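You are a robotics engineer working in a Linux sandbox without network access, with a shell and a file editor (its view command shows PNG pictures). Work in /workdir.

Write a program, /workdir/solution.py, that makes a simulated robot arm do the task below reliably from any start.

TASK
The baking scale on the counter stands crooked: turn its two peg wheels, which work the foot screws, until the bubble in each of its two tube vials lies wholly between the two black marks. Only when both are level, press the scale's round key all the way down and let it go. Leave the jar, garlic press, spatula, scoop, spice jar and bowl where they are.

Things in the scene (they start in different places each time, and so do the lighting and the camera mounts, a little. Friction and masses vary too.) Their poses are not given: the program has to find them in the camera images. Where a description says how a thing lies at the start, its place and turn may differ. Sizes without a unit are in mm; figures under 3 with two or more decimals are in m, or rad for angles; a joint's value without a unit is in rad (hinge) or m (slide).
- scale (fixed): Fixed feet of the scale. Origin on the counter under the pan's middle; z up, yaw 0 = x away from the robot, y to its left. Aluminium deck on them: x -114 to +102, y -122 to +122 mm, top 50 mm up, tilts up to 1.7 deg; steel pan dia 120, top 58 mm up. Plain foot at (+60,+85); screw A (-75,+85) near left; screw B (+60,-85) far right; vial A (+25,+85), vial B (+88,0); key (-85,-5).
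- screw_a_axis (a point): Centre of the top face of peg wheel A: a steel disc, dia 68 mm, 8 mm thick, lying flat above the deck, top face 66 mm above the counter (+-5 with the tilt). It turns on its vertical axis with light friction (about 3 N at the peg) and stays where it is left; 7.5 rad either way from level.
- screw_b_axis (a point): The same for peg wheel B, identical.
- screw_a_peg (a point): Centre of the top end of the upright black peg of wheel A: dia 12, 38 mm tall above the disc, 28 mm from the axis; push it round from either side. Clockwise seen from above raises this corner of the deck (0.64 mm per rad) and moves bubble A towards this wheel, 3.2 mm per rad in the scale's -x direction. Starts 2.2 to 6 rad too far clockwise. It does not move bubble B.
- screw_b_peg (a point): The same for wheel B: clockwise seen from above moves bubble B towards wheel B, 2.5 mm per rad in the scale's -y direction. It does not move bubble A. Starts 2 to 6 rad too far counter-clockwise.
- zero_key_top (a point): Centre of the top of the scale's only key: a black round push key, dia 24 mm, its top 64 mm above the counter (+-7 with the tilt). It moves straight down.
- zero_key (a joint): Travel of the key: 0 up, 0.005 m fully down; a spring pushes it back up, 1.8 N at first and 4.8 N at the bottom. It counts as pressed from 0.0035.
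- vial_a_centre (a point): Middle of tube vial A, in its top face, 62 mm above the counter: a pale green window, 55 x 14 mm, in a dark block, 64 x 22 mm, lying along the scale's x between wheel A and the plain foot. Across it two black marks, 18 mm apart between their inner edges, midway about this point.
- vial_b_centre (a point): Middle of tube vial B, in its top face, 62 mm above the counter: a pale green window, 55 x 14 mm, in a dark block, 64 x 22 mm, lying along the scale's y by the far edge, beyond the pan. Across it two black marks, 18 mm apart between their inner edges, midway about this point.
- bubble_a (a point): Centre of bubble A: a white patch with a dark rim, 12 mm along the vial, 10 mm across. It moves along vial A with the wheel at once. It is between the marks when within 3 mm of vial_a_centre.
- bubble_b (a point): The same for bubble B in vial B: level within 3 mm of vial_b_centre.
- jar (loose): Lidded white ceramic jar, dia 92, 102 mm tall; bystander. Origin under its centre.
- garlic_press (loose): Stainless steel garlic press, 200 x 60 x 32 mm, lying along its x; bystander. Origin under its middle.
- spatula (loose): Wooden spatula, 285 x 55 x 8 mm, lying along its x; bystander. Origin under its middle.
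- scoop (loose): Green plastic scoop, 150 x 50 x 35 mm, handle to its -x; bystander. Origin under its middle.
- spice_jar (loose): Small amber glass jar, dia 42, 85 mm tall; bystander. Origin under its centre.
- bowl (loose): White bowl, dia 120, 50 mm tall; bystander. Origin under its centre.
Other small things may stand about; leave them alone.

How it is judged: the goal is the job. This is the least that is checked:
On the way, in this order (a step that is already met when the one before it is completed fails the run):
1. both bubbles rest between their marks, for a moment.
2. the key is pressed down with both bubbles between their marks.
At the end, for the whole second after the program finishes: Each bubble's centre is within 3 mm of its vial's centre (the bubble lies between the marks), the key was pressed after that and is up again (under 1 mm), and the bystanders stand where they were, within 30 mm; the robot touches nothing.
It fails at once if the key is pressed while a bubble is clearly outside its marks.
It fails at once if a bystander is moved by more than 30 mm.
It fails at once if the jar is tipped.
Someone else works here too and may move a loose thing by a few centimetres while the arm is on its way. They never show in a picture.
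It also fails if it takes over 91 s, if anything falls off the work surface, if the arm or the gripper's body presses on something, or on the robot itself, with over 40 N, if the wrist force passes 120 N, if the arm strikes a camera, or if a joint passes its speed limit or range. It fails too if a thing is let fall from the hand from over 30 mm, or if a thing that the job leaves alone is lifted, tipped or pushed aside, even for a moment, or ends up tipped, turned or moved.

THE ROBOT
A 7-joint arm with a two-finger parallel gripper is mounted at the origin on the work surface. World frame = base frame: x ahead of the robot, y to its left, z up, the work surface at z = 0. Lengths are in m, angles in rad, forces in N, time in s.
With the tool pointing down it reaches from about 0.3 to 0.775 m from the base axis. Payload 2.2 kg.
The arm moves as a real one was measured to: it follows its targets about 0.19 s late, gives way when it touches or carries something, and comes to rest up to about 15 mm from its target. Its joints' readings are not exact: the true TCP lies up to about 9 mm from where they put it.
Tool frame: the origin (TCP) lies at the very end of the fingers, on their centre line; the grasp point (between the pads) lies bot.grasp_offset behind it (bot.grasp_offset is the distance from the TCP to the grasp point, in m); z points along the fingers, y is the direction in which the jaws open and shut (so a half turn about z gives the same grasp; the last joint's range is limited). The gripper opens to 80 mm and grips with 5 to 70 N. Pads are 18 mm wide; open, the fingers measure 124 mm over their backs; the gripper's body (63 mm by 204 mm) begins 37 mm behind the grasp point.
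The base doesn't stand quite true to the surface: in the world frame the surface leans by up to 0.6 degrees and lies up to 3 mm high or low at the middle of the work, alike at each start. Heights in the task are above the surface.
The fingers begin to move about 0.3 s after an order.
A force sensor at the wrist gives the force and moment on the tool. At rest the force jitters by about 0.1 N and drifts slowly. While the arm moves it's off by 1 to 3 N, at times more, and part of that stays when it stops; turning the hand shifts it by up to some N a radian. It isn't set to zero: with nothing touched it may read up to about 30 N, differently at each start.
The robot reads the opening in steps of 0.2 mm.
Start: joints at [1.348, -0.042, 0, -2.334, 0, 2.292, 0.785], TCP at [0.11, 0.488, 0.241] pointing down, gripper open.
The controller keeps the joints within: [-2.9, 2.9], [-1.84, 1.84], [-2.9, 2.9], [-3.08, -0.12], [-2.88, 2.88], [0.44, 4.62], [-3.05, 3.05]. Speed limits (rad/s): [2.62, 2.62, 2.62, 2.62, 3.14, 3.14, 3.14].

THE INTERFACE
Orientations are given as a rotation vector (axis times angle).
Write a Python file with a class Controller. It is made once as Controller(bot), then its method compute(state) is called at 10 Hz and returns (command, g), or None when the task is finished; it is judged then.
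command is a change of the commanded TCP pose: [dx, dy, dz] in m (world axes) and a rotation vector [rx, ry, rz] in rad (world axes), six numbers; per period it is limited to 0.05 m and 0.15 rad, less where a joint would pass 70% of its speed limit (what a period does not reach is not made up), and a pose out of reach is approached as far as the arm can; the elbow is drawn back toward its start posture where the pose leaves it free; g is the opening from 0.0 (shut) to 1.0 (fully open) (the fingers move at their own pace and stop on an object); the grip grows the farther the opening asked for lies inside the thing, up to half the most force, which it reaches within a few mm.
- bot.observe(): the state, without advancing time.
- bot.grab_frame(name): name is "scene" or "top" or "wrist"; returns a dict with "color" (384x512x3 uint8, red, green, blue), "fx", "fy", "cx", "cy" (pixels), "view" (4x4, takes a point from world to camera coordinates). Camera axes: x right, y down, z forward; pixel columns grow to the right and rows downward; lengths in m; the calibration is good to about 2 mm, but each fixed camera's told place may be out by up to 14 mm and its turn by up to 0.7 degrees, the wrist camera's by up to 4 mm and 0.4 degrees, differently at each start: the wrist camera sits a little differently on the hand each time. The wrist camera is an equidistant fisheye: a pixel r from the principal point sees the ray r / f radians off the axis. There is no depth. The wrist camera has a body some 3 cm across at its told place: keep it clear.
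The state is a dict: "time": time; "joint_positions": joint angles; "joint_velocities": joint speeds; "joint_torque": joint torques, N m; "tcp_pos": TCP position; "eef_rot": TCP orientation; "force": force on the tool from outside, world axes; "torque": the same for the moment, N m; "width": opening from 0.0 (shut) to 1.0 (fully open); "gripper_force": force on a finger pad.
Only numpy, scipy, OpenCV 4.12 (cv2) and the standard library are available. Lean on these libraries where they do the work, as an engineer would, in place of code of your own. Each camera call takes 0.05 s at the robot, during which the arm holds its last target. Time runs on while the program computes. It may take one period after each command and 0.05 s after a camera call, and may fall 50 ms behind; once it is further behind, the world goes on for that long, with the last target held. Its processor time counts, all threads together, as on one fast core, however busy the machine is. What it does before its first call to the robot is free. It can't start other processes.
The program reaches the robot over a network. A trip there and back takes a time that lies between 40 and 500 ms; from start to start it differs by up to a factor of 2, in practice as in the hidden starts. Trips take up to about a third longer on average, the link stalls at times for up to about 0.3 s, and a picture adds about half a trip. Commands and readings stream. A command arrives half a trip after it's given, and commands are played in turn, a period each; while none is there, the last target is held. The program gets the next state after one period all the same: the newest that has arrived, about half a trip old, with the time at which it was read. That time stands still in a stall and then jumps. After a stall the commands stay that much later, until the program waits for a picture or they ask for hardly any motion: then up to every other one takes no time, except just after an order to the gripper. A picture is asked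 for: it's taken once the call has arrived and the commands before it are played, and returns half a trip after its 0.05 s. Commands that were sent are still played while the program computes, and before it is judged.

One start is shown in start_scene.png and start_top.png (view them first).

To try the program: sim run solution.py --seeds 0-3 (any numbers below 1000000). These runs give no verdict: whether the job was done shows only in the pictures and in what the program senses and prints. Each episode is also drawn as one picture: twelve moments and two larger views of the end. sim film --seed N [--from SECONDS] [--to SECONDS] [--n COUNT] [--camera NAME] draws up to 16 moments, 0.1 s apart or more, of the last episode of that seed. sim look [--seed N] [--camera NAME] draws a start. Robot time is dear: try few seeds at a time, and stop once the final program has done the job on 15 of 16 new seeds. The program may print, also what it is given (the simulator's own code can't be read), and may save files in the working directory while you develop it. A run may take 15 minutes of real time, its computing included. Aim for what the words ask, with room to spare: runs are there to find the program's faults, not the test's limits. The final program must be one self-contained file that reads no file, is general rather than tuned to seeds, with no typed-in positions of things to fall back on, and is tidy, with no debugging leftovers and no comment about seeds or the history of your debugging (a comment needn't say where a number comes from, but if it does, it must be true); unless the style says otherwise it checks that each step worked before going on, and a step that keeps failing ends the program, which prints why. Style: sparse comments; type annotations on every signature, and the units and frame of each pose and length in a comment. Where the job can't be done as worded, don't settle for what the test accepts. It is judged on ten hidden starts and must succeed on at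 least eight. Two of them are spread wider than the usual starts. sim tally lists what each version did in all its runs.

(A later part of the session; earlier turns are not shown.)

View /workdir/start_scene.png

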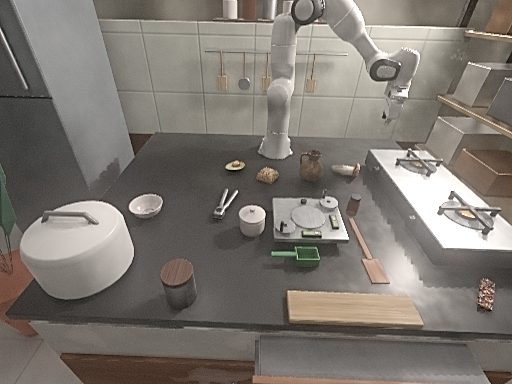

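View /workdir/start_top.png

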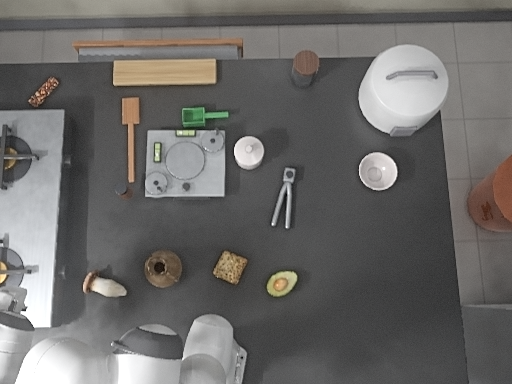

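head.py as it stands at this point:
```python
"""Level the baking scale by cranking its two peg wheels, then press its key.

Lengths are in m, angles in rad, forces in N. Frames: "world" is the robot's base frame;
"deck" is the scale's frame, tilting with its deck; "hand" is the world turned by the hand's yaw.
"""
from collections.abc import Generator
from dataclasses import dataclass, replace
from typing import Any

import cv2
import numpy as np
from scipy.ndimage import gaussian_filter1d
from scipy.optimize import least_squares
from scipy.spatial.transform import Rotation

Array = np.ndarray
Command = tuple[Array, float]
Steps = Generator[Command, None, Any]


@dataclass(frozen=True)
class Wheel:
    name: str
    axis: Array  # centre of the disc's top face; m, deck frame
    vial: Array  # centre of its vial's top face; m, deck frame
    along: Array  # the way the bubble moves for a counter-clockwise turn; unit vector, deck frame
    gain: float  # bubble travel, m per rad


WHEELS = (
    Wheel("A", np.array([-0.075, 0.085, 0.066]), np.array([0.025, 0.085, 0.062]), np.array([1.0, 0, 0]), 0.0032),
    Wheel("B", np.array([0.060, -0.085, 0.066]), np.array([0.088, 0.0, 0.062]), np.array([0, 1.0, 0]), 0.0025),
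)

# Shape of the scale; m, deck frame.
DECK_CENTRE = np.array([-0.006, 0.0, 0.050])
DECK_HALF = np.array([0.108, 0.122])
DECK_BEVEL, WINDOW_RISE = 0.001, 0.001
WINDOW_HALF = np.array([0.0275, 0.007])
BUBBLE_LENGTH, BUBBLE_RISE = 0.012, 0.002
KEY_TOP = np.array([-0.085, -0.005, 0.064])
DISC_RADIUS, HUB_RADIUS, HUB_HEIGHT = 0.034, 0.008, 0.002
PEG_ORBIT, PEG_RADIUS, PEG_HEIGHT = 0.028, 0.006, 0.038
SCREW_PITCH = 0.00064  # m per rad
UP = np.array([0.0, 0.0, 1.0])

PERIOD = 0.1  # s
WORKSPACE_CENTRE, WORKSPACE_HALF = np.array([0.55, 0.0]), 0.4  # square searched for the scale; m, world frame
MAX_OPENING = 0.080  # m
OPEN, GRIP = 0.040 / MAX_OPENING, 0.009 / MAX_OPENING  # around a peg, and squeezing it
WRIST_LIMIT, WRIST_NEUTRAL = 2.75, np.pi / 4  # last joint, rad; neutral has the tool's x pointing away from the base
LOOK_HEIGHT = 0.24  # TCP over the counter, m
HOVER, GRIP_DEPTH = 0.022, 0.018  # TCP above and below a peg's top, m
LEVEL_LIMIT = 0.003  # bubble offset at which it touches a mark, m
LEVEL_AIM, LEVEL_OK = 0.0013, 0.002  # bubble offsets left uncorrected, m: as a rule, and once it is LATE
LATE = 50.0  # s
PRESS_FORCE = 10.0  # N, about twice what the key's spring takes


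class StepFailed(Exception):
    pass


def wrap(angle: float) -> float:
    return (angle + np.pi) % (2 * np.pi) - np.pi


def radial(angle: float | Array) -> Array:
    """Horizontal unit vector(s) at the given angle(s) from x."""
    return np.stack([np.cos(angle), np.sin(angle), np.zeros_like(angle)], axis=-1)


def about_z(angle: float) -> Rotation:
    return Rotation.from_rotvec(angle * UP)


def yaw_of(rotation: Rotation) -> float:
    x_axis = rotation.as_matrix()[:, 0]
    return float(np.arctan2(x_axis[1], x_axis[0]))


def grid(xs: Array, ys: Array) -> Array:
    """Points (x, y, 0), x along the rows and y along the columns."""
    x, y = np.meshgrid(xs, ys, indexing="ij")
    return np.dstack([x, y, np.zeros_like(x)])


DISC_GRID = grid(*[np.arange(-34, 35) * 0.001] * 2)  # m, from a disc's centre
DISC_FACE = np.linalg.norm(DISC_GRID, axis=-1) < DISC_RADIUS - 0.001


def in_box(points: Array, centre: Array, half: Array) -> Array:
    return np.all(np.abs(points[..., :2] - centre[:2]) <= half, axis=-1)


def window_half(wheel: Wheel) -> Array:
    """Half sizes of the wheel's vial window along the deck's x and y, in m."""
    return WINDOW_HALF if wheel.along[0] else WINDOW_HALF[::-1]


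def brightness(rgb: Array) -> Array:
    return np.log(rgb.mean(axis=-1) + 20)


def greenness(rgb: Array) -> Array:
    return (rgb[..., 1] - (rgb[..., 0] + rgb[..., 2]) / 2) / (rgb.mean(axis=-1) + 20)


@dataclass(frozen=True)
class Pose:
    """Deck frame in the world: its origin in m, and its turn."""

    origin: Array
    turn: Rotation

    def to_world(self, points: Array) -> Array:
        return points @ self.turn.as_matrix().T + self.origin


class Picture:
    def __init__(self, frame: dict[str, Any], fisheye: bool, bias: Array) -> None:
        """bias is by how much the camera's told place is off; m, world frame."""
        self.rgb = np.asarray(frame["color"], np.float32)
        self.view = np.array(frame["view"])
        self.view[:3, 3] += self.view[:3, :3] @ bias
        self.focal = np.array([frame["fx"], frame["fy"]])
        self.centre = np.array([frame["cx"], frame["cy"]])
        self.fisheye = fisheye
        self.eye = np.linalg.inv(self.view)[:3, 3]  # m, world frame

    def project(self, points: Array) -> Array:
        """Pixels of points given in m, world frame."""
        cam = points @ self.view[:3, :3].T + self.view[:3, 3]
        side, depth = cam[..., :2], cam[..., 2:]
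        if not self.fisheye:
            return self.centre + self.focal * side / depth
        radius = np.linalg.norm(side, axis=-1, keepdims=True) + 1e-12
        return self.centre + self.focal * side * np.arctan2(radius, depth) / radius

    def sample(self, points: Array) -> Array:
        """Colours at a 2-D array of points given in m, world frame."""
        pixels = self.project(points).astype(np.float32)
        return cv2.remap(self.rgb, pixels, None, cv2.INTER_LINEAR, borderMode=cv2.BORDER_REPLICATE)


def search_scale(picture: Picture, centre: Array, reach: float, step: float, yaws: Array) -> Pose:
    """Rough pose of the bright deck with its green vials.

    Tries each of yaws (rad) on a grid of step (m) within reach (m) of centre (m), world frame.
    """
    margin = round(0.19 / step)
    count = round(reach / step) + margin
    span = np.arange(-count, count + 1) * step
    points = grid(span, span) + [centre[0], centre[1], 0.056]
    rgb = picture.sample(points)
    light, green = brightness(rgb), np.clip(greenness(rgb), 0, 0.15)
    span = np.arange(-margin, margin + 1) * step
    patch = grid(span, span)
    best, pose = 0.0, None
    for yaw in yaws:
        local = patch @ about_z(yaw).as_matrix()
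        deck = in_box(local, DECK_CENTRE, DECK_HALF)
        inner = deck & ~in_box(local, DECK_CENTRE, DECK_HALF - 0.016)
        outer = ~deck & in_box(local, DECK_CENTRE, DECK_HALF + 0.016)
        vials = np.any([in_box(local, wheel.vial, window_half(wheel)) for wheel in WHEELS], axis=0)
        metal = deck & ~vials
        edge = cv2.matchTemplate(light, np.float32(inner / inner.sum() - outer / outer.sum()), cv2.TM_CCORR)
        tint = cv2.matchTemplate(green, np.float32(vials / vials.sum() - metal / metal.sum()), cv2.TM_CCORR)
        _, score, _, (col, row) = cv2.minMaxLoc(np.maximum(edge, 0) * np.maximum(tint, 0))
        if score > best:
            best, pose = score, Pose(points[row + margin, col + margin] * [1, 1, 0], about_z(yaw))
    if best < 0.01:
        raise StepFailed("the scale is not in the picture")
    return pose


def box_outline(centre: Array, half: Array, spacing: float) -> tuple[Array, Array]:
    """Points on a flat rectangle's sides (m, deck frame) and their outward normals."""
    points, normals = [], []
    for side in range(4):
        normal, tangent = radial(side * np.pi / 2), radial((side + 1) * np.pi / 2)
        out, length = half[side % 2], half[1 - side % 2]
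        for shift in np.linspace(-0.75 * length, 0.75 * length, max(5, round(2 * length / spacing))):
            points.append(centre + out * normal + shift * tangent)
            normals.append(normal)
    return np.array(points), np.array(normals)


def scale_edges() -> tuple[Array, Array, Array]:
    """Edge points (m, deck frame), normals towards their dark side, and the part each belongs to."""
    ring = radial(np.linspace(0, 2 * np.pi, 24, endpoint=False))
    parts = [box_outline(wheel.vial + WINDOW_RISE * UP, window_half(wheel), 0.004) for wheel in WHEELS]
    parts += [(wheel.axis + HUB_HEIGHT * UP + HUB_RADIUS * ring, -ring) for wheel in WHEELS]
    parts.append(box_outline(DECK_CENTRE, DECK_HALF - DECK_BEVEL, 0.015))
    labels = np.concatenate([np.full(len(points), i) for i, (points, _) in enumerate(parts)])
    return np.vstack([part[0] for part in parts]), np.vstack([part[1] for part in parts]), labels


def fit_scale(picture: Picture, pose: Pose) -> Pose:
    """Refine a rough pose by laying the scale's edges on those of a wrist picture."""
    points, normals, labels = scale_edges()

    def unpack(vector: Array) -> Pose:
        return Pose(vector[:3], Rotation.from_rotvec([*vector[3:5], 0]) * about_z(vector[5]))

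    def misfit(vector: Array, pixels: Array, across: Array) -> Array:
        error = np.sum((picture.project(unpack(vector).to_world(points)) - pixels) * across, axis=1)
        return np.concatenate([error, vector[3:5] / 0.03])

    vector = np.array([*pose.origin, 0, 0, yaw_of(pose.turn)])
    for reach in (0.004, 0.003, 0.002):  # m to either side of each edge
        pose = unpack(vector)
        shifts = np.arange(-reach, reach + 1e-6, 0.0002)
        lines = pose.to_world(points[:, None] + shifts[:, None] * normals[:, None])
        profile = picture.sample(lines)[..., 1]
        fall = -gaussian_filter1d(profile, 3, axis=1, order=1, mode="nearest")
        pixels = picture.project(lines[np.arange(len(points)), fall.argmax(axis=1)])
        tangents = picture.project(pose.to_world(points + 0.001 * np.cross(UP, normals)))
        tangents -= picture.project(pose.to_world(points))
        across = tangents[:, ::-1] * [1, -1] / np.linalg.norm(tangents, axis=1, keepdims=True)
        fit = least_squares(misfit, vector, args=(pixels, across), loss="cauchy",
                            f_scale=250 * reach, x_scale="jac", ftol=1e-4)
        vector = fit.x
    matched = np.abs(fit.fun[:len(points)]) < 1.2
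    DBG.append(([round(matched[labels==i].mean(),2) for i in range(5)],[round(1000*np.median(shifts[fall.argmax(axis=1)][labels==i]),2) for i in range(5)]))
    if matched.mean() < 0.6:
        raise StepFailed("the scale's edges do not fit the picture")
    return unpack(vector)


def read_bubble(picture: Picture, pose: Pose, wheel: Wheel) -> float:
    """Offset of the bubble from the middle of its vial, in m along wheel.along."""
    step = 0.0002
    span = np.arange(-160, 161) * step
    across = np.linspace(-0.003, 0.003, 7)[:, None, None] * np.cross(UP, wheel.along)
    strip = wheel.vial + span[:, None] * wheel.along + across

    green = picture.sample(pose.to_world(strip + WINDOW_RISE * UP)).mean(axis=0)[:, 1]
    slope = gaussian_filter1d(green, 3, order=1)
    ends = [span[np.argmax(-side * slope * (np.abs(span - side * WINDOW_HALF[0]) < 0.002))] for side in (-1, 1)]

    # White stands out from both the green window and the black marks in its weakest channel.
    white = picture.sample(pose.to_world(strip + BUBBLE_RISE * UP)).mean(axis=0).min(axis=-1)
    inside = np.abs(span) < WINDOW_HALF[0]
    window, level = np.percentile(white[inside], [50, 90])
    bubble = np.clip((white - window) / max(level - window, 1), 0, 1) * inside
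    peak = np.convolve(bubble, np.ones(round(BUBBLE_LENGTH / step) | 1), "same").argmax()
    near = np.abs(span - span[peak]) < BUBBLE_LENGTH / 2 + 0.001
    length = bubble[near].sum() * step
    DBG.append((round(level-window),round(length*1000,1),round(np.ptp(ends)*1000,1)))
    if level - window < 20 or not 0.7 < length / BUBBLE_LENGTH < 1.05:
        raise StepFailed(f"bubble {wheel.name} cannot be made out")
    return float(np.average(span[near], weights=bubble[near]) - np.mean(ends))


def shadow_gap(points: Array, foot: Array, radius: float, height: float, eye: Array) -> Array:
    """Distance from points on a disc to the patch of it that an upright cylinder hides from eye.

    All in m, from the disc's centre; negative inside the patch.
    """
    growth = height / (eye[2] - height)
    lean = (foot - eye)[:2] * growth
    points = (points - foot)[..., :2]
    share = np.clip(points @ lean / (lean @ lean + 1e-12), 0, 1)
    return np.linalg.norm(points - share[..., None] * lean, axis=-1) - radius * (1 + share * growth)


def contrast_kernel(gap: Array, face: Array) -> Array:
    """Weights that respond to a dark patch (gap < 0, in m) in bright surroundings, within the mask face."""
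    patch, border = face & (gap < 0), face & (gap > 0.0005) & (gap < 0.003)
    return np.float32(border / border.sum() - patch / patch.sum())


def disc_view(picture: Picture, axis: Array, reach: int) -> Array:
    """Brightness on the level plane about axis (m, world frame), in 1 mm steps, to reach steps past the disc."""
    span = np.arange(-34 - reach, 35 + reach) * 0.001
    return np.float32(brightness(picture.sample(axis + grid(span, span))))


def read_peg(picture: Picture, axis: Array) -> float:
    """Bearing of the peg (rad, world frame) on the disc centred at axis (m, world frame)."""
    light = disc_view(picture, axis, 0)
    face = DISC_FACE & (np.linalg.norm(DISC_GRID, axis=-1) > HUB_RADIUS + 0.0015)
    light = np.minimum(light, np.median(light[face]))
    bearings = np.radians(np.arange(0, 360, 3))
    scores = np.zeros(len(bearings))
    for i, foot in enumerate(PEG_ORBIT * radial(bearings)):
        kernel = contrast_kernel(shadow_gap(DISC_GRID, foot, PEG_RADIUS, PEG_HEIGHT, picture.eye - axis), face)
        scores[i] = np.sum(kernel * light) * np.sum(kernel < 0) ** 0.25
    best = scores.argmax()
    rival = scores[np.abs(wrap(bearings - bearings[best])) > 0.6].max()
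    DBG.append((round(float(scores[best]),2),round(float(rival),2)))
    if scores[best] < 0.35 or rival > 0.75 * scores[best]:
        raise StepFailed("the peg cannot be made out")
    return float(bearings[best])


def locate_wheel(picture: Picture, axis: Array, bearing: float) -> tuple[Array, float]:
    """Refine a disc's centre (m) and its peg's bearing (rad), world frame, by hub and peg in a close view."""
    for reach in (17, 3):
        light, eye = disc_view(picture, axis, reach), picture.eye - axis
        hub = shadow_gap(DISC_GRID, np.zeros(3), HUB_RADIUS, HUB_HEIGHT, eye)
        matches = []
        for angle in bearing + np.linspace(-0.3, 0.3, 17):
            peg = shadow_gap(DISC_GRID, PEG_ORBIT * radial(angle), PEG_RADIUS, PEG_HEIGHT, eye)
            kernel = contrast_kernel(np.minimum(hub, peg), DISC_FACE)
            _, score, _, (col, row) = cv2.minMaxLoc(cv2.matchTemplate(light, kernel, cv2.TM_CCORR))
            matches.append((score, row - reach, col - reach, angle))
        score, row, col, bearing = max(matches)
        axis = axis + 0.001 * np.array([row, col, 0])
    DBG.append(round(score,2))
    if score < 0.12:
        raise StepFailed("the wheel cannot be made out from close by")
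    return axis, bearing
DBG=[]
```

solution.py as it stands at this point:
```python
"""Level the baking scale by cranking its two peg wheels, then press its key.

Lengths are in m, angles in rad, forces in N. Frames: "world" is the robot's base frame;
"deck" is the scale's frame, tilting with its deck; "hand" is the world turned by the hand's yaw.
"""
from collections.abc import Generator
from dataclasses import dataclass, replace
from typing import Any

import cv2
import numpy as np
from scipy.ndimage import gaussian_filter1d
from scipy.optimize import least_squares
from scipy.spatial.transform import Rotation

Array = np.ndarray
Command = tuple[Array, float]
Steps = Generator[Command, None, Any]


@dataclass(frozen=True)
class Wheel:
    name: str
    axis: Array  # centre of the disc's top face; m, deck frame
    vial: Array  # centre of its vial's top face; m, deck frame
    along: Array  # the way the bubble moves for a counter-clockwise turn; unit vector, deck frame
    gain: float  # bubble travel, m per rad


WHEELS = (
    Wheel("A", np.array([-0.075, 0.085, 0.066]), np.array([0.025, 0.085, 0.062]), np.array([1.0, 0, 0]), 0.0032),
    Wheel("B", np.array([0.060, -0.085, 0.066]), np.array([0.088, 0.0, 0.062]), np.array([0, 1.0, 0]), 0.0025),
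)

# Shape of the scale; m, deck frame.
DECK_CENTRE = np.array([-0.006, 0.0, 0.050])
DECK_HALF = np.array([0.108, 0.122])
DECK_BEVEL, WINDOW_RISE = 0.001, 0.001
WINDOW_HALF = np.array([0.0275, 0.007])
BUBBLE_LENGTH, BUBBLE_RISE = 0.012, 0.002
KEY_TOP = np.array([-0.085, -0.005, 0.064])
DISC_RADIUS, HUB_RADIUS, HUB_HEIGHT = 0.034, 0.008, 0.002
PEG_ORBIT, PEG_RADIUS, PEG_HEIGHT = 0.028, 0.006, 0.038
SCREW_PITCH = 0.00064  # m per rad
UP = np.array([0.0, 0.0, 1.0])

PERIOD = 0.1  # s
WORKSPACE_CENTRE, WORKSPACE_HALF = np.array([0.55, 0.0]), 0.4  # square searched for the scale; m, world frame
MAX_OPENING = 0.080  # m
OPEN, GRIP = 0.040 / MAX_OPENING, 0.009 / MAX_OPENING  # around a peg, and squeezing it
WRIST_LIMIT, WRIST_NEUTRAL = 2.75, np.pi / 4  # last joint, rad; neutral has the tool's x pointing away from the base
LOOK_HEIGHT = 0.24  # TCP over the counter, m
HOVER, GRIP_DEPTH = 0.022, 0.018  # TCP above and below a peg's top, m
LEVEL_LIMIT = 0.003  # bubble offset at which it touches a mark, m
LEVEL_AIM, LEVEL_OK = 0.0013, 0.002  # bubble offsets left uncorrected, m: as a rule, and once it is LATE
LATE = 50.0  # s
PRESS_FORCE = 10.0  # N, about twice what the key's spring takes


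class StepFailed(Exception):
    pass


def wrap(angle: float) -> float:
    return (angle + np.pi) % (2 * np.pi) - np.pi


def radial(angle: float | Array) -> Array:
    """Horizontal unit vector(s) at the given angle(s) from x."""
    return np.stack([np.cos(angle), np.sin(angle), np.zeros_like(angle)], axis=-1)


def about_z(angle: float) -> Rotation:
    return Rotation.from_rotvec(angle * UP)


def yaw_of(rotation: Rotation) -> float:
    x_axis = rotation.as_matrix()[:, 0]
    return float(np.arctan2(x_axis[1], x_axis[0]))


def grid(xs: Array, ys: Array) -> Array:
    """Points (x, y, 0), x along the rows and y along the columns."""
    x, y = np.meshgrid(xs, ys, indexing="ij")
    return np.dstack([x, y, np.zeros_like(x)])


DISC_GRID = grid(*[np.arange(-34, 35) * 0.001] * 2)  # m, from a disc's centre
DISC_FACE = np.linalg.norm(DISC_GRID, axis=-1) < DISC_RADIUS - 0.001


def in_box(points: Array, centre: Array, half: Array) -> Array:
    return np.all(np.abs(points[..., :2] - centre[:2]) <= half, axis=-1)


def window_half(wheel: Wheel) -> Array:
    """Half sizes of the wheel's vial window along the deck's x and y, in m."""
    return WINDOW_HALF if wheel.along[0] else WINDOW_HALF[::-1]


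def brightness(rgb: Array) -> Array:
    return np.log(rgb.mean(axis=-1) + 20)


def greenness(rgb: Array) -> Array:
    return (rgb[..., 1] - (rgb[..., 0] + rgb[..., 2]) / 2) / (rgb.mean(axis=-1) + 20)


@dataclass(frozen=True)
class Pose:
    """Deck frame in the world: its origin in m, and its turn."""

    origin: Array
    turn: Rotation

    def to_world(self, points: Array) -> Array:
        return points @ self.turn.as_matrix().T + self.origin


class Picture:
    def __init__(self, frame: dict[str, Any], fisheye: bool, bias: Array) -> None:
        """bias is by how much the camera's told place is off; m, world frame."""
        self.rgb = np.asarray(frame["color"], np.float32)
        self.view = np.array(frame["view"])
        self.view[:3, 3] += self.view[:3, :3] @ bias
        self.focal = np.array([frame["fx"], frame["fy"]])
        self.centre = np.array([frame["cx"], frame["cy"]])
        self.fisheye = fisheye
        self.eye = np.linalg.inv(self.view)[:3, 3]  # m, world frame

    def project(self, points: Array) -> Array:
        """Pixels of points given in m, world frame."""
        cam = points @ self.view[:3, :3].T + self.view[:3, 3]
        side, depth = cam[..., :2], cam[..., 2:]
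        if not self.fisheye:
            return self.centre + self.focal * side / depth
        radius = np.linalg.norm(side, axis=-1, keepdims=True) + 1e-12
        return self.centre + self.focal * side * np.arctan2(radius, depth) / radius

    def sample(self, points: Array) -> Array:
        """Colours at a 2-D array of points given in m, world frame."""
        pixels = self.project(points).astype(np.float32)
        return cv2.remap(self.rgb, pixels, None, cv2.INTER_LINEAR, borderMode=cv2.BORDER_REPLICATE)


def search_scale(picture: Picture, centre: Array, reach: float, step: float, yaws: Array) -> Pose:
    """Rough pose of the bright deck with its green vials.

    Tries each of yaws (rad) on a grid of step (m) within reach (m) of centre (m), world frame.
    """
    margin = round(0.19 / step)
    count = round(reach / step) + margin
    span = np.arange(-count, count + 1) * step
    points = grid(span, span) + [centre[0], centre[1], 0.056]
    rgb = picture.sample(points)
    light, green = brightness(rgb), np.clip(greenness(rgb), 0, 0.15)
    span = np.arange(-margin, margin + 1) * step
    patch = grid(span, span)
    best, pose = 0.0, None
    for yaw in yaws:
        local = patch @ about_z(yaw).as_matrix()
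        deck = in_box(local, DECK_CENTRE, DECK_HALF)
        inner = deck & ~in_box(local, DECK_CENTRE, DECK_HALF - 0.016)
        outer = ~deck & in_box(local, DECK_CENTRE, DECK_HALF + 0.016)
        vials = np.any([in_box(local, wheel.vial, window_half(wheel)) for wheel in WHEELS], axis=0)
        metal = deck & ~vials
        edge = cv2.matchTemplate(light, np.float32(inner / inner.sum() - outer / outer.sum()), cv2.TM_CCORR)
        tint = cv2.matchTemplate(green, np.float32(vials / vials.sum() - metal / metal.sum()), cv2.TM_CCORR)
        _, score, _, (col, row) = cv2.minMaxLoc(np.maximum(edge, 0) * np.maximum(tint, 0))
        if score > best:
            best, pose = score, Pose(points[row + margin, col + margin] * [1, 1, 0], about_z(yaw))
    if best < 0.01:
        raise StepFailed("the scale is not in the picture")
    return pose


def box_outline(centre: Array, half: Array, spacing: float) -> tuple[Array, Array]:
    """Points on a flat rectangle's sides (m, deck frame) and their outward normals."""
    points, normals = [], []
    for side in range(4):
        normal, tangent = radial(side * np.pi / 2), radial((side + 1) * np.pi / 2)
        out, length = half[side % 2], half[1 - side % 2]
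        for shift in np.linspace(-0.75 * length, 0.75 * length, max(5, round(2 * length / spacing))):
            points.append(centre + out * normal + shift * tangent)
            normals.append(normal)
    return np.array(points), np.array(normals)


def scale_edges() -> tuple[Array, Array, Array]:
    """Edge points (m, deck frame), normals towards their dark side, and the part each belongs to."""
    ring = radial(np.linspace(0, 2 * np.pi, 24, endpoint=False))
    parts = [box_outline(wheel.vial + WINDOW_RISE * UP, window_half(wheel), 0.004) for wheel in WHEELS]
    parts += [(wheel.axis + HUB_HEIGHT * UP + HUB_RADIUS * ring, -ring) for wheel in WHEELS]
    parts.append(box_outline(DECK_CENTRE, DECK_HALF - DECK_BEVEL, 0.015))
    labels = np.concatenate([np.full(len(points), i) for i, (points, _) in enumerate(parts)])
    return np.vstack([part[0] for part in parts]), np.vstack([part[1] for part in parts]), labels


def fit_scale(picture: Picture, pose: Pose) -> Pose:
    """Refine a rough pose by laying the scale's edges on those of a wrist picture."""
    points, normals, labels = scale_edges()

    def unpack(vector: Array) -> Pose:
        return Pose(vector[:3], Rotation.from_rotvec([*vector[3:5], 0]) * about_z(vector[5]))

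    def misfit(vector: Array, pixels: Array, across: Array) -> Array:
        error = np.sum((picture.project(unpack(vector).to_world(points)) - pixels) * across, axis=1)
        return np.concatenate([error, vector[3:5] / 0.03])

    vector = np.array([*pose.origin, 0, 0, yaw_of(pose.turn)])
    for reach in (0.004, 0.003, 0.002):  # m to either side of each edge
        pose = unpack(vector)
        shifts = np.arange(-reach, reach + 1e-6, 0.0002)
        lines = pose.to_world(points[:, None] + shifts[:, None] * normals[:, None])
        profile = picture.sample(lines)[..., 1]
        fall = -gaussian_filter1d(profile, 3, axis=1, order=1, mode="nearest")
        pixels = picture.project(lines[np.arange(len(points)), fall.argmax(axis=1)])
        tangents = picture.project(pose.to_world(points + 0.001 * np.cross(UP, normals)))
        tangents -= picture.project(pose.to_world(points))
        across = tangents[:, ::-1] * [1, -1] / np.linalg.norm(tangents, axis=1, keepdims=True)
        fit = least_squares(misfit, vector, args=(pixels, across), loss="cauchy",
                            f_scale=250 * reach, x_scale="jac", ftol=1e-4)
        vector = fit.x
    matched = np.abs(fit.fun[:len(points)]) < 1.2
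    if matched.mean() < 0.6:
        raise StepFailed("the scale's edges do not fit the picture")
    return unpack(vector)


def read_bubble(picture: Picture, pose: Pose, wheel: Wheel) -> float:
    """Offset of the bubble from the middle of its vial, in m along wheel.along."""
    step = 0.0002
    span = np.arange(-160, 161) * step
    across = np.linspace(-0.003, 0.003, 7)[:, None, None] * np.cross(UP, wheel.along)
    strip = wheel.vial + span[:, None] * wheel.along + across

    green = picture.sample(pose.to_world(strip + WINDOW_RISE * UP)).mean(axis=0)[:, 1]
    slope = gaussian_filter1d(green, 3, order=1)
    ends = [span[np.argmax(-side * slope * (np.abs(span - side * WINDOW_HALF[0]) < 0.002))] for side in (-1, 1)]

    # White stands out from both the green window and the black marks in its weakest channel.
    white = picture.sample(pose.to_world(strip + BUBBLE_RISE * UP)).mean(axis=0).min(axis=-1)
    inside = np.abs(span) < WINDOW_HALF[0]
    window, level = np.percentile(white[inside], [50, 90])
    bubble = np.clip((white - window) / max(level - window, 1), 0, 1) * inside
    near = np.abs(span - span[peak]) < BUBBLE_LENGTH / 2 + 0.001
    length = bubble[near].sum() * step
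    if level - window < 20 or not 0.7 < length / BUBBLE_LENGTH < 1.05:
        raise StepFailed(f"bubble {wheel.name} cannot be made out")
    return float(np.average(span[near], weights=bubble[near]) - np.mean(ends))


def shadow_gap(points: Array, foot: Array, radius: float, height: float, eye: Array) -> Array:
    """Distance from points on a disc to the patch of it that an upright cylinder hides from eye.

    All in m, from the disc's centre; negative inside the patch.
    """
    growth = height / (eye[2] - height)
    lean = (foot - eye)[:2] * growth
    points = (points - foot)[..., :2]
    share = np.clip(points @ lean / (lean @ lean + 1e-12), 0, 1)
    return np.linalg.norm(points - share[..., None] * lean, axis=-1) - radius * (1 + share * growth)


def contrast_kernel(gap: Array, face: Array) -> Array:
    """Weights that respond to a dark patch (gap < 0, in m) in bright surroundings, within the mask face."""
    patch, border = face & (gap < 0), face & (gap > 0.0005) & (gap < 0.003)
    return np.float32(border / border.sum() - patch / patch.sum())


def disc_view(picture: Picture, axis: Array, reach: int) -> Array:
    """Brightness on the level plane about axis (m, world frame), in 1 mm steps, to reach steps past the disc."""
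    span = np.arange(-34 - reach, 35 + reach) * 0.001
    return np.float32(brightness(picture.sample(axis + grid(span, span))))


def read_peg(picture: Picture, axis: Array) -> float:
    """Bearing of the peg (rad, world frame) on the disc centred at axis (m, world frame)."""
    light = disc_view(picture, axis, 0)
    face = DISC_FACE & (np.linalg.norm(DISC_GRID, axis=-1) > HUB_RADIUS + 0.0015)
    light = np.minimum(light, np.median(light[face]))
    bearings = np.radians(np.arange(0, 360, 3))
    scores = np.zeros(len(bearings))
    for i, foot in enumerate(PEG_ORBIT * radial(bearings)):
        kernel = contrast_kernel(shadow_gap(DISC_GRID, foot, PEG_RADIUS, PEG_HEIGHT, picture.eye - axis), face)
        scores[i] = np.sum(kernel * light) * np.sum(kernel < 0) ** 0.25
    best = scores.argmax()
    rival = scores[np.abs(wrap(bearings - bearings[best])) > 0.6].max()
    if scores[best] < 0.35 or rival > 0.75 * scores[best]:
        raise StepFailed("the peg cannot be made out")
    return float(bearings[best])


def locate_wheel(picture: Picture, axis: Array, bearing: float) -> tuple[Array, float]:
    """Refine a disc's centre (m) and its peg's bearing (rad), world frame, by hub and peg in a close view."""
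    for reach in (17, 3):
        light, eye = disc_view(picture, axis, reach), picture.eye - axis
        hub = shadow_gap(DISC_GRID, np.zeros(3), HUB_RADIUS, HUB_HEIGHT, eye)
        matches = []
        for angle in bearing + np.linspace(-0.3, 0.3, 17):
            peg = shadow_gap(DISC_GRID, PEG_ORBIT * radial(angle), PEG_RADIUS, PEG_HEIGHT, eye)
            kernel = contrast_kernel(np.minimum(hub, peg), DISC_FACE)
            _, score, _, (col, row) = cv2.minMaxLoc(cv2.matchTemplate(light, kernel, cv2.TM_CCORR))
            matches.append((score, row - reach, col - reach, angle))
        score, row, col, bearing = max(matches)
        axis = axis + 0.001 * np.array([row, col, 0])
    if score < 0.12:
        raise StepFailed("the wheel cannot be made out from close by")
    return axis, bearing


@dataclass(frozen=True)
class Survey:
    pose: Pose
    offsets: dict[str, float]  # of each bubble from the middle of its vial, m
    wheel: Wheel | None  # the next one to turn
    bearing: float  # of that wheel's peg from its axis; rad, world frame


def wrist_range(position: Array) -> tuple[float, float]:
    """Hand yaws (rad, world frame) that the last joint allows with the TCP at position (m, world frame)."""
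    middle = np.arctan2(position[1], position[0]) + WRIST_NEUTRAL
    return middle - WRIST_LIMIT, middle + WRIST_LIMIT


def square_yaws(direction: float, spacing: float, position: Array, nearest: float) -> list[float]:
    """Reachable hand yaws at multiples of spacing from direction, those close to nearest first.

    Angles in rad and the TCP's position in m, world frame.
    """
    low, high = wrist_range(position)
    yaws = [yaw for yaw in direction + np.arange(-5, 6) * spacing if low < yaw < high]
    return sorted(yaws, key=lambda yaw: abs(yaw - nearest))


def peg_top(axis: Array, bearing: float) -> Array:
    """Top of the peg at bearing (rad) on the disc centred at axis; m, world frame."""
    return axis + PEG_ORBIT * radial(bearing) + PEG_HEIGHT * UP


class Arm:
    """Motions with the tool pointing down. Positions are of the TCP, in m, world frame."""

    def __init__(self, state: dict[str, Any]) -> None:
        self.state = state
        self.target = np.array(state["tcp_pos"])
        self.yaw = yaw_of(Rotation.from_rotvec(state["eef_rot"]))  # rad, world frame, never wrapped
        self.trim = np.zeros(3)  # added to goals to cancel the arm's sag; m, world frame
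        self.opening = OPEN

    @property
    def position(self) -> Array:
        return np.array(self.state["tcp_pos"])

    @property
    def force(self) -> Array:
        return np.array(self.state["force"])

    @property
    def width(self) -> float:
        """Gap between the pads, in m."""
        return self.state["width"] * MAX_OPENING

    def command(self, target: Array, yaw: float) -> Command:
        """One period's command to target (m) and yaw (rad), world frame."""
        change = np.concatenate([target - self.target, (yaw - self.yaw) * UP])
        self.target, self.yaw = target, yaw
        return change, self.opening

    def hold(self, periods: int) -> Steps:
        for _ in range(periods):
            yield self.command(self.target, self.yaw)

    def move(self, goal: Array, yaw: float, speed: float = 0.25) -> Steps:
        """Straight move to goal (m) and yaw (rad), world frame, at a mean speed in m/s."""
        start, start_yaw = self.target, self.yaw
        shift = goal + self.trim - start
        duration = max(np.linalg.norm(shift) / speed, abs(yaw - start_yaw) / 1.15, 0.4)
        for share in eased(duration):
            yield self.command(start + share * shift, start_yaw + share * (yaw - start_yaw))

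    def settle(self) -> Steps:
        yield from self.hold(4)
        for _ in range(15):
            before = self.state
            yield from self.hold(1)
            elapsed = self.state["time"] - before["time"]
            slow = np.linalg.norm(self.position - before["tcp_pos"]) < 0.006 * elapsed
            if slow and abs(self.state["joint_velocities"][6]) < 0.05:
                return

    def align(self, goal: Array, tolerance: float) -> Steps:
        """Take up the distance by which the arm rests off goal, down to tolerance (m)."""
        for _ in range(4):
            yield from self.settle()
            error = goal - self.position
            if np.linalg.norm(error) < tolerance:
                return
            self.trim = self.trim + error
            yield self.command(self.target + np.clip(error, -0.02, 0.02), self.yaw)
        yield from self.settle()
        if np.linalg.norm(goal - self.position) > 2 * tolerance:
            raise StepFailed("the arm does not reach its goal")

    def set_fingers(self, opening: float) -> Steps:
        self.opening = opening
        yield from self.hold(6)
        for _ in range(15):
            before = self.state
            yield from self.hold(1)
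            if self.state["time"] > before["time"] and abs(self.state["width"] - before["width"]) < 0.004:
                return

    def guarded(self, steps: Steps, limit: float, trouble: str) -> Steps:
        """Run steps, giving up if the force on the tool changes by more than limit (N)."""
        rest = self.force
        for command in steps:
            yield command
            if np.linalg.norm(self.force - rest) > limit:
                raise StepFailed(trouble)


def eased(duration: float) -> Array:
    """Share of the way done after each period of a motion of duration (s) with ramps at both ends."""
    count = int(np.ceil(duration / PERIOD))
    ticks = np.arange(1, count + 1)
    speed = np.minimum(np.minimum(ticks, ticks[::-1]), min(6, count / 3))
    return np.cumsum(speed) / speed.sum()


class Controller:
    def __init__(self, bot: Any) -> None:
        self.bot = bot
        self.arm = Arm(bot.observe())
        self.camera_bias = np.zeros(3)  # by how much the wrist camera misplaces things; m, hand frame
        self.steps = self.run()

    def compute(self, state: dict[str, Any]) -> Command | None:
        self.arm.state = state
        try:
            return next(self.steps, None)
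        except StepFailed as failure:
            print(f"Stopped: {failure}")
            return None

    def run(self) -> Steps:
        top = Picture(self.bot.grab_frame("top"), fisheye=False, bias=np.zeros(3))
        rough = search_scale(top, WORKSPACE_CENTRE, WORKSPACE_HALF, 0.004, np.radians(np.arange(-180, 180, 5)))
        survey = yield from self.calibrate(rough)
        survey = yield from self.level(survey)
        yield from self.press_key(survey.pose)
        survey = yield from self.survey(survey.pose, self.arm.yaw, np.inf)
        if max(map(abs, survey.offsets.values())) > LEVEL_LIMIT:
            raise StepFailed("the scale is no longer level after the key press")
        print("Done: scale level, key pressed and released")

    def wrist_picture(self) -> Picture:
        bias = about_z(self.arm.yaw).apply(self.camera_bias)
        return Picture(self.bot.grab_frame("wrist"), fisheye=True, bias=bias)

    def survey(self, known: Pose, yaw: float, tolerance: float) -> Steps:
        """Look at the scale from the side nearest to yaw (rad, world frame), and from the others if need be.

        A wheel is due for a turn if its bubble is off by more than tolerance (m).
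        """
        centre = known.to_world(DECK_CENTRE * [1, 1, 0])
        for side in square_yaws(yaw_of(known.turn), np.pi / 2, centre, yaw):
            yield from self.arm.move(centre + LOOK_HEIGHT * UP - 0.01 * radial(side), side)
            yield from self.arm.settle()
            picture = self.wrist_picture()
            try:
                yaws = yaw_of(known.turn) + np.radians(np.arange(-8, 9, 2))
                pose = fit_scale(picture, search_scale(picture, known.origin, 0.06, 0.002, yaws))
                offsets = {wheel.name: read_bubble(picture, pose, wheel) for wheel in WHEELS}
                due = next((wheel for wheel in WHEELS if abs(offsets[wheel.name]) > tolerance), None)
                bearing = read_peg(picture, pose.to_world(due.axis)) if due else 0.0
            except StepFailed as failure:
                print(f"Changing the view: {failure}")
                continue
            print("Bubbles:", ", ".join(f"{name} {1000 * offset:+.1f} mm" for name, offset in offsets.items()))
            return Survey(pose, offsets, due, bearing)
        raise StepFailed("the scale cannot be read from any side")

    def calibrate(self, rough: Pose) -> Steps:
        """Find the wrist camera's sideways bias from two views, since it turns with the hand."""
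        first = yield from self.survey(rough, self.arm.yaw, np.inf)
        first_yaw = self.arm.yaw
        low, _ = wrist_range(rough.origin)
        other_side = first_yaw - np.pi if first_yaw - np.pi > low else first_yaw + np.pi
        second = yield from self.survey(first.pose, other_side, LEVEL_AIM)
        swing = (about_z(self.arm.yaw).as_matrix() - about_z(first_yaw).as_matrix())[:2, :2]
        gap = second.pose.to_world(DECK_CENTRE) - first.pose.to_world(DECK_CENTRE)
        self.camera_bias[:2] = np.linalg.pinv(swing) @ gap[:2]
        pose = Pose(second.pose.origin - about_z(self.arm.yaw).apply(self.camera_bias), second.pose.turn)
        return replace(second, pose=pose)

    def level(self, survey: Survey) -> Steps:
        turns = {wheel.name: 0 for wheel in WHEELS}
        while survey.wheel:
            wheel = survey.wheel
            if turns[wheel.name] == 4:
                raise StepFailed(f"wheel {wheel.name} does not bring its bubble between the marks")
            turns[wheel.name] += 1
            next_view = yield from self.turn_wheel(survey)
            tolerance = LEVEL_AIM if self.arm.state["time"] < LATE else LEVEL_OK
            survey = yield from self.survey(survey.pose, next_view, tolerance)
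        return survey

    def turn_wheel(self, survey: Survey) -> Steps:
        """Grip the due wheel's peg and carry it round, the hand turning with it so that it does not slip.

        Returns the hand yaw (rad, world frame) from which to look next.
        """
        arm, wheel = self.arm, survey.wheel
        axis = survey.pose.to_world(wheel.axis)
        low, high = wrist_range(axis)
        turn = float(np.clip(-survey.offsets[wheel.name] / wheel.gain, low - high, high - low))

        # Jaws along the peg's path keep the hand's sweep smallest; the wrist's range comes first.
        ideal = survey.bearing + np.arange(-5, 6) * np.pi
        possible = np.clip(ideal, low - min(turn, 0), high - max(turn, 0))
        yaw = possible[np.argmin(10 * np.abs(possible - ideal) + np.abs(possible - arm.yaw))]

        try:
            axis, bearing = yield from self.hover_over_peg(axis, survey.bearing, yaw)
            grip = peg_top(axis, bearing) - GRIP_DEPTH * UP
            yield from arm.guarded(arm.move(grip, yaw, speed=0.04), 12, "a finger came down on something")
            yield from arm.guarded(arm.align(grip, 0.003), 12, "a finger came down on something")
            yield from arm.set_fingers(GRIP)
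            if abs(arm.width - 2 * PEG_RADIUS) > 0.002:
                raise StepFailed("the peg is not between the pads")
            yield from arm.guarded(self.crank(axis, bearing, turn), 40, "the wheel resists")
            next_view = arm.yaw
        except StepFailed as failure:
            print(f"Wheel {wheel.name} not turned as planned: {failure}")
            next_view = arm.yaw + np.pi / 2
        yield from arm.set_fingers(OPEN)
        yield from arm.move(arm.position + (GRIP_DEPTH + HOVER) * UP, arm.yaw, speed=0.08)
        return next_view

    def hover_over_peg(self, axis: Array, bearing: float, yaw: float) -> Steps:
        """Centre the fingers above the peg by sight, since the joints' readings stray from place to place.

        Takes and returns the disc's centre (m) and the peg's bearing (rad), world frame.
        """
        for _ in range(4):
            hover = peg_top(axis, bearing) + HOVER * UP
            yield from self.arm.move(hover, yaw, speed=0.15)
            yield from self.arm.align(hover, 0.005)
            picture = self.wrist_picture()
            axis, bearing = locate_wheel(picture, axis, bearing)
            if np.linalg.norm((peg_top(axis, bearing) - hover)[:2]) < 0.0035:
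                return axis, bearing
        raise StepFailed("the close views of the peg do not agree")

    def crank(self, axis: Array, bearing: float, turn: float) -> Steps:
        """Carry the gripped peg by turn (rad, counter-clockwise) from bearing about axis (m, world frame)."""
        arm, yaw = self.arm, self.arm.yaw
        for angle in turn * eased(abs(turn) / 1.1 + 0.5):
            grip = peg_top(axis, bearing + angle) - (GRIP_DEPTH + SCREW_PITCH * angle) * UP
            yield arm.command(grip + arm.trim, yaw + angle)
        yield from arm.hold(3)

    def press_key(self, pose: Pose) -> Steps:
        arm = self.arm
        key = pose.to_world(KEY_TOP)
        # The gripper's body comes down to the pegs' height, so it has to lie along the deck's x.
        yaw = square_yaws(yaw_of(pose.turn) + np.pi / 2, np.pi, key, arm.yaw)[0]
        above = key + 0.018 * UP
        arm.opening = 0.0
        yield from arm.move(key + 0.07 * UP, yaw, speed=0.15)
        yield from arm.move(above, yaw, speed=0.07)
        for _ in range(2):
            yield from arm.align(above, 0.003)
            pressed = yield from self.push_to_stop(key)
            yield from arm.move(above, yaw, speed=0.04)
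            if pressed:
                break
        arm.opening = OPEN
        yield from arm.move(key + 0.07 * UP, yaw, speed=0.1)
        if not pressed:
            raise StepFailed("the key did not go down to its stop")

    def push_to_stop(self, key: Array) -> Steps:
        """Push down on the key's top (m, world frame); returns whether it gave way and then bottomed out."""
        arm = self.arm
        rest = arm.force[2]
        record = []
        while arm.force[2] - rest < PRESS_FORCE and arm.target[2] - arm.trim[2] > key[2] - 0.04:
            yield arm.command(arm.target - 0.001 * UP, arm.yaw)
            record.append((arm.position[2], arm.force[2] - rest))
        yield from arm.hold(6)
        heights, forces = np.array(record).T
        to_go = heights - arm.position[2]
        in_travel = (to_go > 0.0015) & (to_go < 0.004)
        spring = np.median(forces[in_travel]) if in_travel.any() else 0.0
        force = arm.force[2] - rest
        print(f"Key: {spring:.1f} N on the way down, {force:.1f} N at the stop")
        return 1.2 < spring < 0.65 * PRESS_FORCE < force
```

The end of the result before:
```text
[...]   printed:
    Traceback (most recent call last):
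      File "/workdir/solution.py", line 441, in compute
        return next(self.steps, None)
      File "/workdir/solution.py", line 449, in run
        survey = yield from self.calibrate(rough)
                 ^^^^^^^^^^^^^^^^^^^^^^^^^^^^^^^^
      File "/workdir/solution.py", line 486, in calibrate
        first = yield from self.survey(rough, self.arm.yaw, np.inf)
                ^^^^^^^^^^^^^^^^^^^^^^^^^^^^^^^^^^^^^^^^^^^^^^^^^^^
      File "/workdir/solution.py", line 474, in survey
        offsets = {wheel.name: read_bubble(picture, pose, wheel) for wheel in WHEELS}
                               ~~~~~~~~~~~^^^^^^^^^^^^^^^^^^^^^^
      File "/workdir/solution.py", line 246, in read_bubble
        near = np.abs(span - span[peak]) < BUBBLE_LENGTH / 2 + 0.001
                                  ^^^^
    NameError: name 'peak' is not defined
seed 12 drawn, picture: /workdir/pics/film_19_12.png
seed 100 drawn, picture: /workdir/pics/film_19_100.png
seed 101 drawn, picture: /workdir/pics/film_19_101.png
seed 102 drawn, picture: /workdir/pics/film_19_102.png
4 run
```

```bash
cd /workdir; python3 - <<'E'
s=open('solution.py').read()
def rep(a,b):
    global s
    assert s.count(a)==1,(a,s.count(a)); s=s.replace(a,b)
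rep("    near = np.abs(span - span[peak])","""    peak = np.convolve(bubble, np.ones(round(BUBBLE_LENGTH / step) | 1), "same").argmax()
    near = np.abs(span - span[peak])""")
rep("def scale_edges() -> tuple[Array, Array, Array]:","def scale_edges() -> tuple[Array, Array]:")
rep('"""Edge points (m, deck frame), normals towards their dark side, and the part each belongs to."""','"""Points on the edges of windows, hubs and deck (m, deck frame), and normals towards their dark side."""')
rep("    labels = np.concatenate([np.full(len(points), i) for i, (points, _) in enumerate(parts)])\n","")
rep("for part in parts]), labels","for part in parts])")
rep("points, normals, labels = scale_edges()","points, normals = scale_edges()")
rep("    vector = np.array([*pose.origin, 0, 0, yaw_of(pose.turn)])\n","    vector = np.array([*pose.origin, 0, 0, yaw_of(pose.turn)])  # origin (m), two tilts and yaw (rad), world frame\n")
rep("    step = 0.0002\n","    step = 0.0002  # m\n")
rep("def in_box(points: Array, centre: Array, half: Array) -> Array:\n",'def in_box(points: Array, centre: Array, half: Array) -> Array:\n    """Which points lie over the rectangle; all in m, deck frame."""\n')
rep("    def to_world(self, points: Array) -> Array:\n",'    def to_world(self, points: Array) -> Array:\n        """Points in m, from the deck frame to the world frame."""\n')
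rep("def box_outline(centre: Array, half: Array, spacing: float) -> tuple[Array, Array]:\n    \"\"\"Points on a flat rectangle's sides (m, deck frame) and their outward normals.","def box_outline(centre: Array, half: Array, spacing: float) -> tuple[Array, Array]:\n    \"\"\"Points on a flat rectangle's sides and their outward normals; all in m, deck frame.")
rep("DISC_GRID = grid(*[np.arange(-34, 35) * 0.001] * 2)  # m, from a disc's centre\nDISC_FACE",'''def disc_grid(reach: int) -> Array:
    """Level points 1 mm apart over a disc and reach steps past it; m, from its centre."""
    count = round(DISC_RADIUS / 0.001) + reach
    span = np.arange(-count, count + 1) * 0.001
    return grid(span, span)


DISC_GRID = disc_grid(0)
DISC_FACE''')
rep('''    """Brightness on the level plane about axis (m, world frame), in 1 mm steps, to reach steps past the disc."""
    span = np.arange(-34 - reach, 35 + reach) * 0.001
    return np.float32(brightness(picture.sample(axis + grid(span, span))))''','''    """Brightness at disc_grid(reach) about axis (m, world frame)."""
    return np.float32(brightness(picture.sample(axis + disc_grid(reach))))''')
s=s.replace("shadow_gap","hidden_gap").replace("square_yaws","reachable_yaws")
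rep("    def position(self) -> Array:\n",'    def position(self) -> Array:\n        """As the joints read it."""\n')
rep("    def force(self) -> Array:\n",'    def force(self) -> Array:\n        """On the tool, with an unknown offset; N, world frame."""\n')
rep("        key = pose.to_world(KEY_TOP)\n","        key = pose.to_world(KEY_TOP)  # m, world frame\n")
rep("        axis = survey.pose.to_world(wheel.axis)\n","        axis = survey.pose.to_world(wheel.axis)  # m, world frame\n")
rep("        centre = known.to_world(DECK_CENTRE * [1, 1, 0])\n","        centre = known.to_world(DECK_CENTRE * [1, 1, 0])  # on the counter; m, world frame\n")
open('solution.py','w').write(s)
E
python3 -m pyflakes solution.py; awk 'length>120' solution.py
cat > t3.py <<'E'
from solution import *
import pickle,glob
n=0;bad=0
for f in sorted(glob.glob('d/r_*')):
    for d,o,rv in pickle.load(open(f,'rb'))['pics']:
        if d['eye'][2]<0.29: continue
        p=Picture.__new__(Picture); p.__dict__.update(d); p.rgb=np.float32(p.rgb); n+=1
        try:
            q=fit_scale(p,search_scale(p,o,0.06,0.002,yaw_of(Rotation.from_rotvec(rv))+np.radians(np.arange(-8,9,2))))
            [(read_bubble(p,q,w),read_peg(p,q.to_world(w.axis))) for w in WHEELS]
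        except StepFailed as e: bad+=1; print(f,e)
print(n,bad)
E
python3 t3.py && sim run solution.py --seeds 12,100-102
```

```text
d/r_5414.pk the peg cannot be made out
d/r_5414.pk the peg cannot be made out
d/r_7597.pk the peg cannot be made out
d/r_7598.pk the peg cannot be made out
51 4
seed 12: ran (48.88 s, 0.42 s of it while the program computed)
  peaks (forces smoothed over 0.04 s; joint_speed as a share of its limit): {'wrist_N': 13.68, 'joint_speed': 0.45}
  printed:
    Bubbles: A -10.8 mm, B +13.1 mm
    Bubbles: A -10.4 mm, B +13.2 mm
    Bubbles: A +0.2 mm, B +13.2 mm
    Bubbles: A +0.3 mm, B +0.2 mm
    Key: 2.8 N on the way down, 12.2 N at the stop
    Bubbles: A -0.0 mm, B +0.3 mm
    Done: scale level, key pressed and released
seed 100: ran (47.53 s, 0.44 s of it while the program computed)
  peaks (forces smoothed over 0.04 s; joint_speed as a share of its limit): {'wrist_N': 12.45, 'joint_speed': 0.47}
  printed:
    Bubbles: A -7.5 mm, B +10.1 mm
    Bubbles: A -8.0 mm, B +11.0 mm
    Bubbles: A +0.8 mm, B +10.2 mm
    Bubbles: A +0.6 mm, B +0.2 mm
    Key: 2.7 N on the way down, 11.3 N at the stop
    Bubbles: A +0.4 mm, B +0.6 mm
    Done: scale level, key pressed and released
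seed 101: ran (49.93 s, 0.62 s of it while the program computed)
  peaks (forces smoothed over 0.04 s; joint_speed as a share of its limit): {'wrist_N': 12.1, 'joint_speed': 0.46}
  printed:
    Bubbles: A -10.2 mm, B +5.9 mm
    Bubbles: A -11.2 mm, B +6.5 mm
    Bubbles: A +1.1 mm, B +6.1 mm
    Bubbles: A +0.9 mm, B +0.2 mm
    Key: 2.6 N on the way down, 11.7 N at the stop
    Bubbles: A +0.3 mm, B +0.5 mm
    Done: scale level, key pressed and released
seed 102: ran (49.24 s, 0.66 s of it while the program computed)
  peaks (forces smoothed over 0.04 s; joint_speed as a share of its limit): {'wrist_N': 14.81, 'joint_speed': 0.53}
  printed:
    Bubbles: A -15.0 mm, B +10.8 mm
    Bubbles: A -15.6 mm, B +11.1 mm
    Changing the view: the peg cannot be made out
    Bubbles: A +0.6 mm, B +10.5 mm
    Bubbles: A +0.2 mm, B +0.9 mm
    Key: 2.7 N on the way down, 13.3 N at the stop
    Bubbles: A +0.2 mm, B +0.7 mm
    Done: scale level, key pressed and released
seed 12 drawn, picture: /workdir/pics/film_23_12.png
seed 100 drawn, picture: /workdir/pics/film_23_100.png
seed 101 drawn, picture: /workdir/pics/film_23_101.png
seed 102 drawn, picture: /workdir/pics/film_23_102.png
4 run
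```

```bash
cd /workdir; sim run solution.py --seeds 103-108 > o1.txt; cat o1.txt | grep -v drawn
```

```text
seed 103: ran (49.18 s, 0.53 s of it while the program computed)
  peaks (forces smoothed over 0.04 s; joint_speed as a share of its limit): {'wrist_N': 14.38, 'joint_speed': 0.44}
  printed:
    Bubbles: A -17.2 mm, B +14.1 mm
    Bubbles: A -17.1 mm, B +14.9 mm
    Bubbles: A -0.1 mm, B +14.5 mm
    Bubbles: A -0.3 mm, B +1.1 mm
    Key: 2.2 N on the way down, 12.8 N at the stop
    Bubbles: A -0.3 mm, B +0.9 mm
    Done: scale level, key pressed and released
seed 104: ran (46.69 s, 0.51 s of it while the program computed)
  peaks (forces smoothed over 0.04 s; joint_speed as a share of its limit): {'wrist_N': 12.57, 'joint_speed': 0.48}
  printed:
    Bubbles: A -11.3 mm, B +7.7 mm
    Bubbles: A -11.2 mm, B +8.0 mm
    Bubbles: A +0.1 mm, B +7.9 mm
    Bubbles: A -0.2 mm, B +0.2 mm
    Key: 3.0 N on the way down, 12.0 N at the stop
    Bubbles: A -0.1 mm, B -0.0 mm
    Done: scale level, key pressed and released
seed 105: ran (62.85 s, 0.62 s of it while the program computed)
  peaks (forces smoothed over 0.04 s; joint_speed as a share of its limit): {'wrist_N': 12.93, 'joint_speed': 0.45}
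  printed:
    Bubbles: A -11.4 mm, B +13.2 mm
    Bubbles: A -14.0 mm, B +14.3 mm
    Bubbles: A +2.4 mm, B +13.4 mm
    Bubbles: A +0.1 mm, B +13.3 mm
    Bubbles: A -0.4 mm, B +0.5 mm
    Key: 2.4 N on the way down, 12.0 N at the stop
    Bubbles: A +0.9 mm, B +0.3 mm
    Done: scale level, key pressed and released
seed 106: ran (82.27 s, 0.52 s of it while the program computed)
  peaks (forces smoothed over 0.04 s; joint_speed as a share of its limit): {'wrist_N': 28.1, 'joint_speed': 0.44}
  printed:
    Bubbles: A -18.3 mm, B +13.9 mm
    Bubbles: A +21.8 mm, B +14.9 mm
    Bubbles: A +22.4 mm, B +14.7 mm
    Bubbles: A +21.9 mm, B +14.9 mm
    Bubbles: A +21.8 mm, B +14.8 mm
    Bubbles: A +21.6 mm, B +14.8 mm
    Stopped: wheel A does not bring its bubble between the marks
seed 107: ran (48.45 s, 0.38 s of it while the program computed)
  peaks (forces smoothed over 0.04 s; joint_speed as a share of its limit): {'wrist_N': 13.52, 'joint_speed': 0.45}
  printed:
    Bubbles: A -12.7 mm, B +14.4 mm
    Bubbles: A -13.0 mm, B +14.9 mm
    Bubbles: A +0.4 mm, B +14.5 mm
    Bubbles: A -0.1 mm, B +1.1 mm
    Key: 2.5 N on the way down, 12.6 N at the stop
    Bubbles: A -0.2 mm, B +1.3 mm
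    Done: scale level, key pressed and released
seed 108: ran (58.43 s, 0.58 s of it while the program computed)
  peaks (forces smoothed over 0.04 s; joint_speed as a share of its limit): {'wrist_N': 12.4, 'joint_speed': 0.49}
  printed:
    Bubbles: A -9.5 mm, B +14.4 mm
    Bubbles: A -9.4 mm, B +14.5 mm
    Bubbles: A +0.0 mm, B +14.5 mm
    Bubbles: A -1.5 mm, B +1.2 mm
    Bubbles: A +1.0 mm, B +1.0 mm
    Key: 2.7 N on the way down, 11.5 N at the stop
    Bubbles: A +0.4 mm, B +1.1 mm
    Done: scale level, key pressed and released
6 run
```

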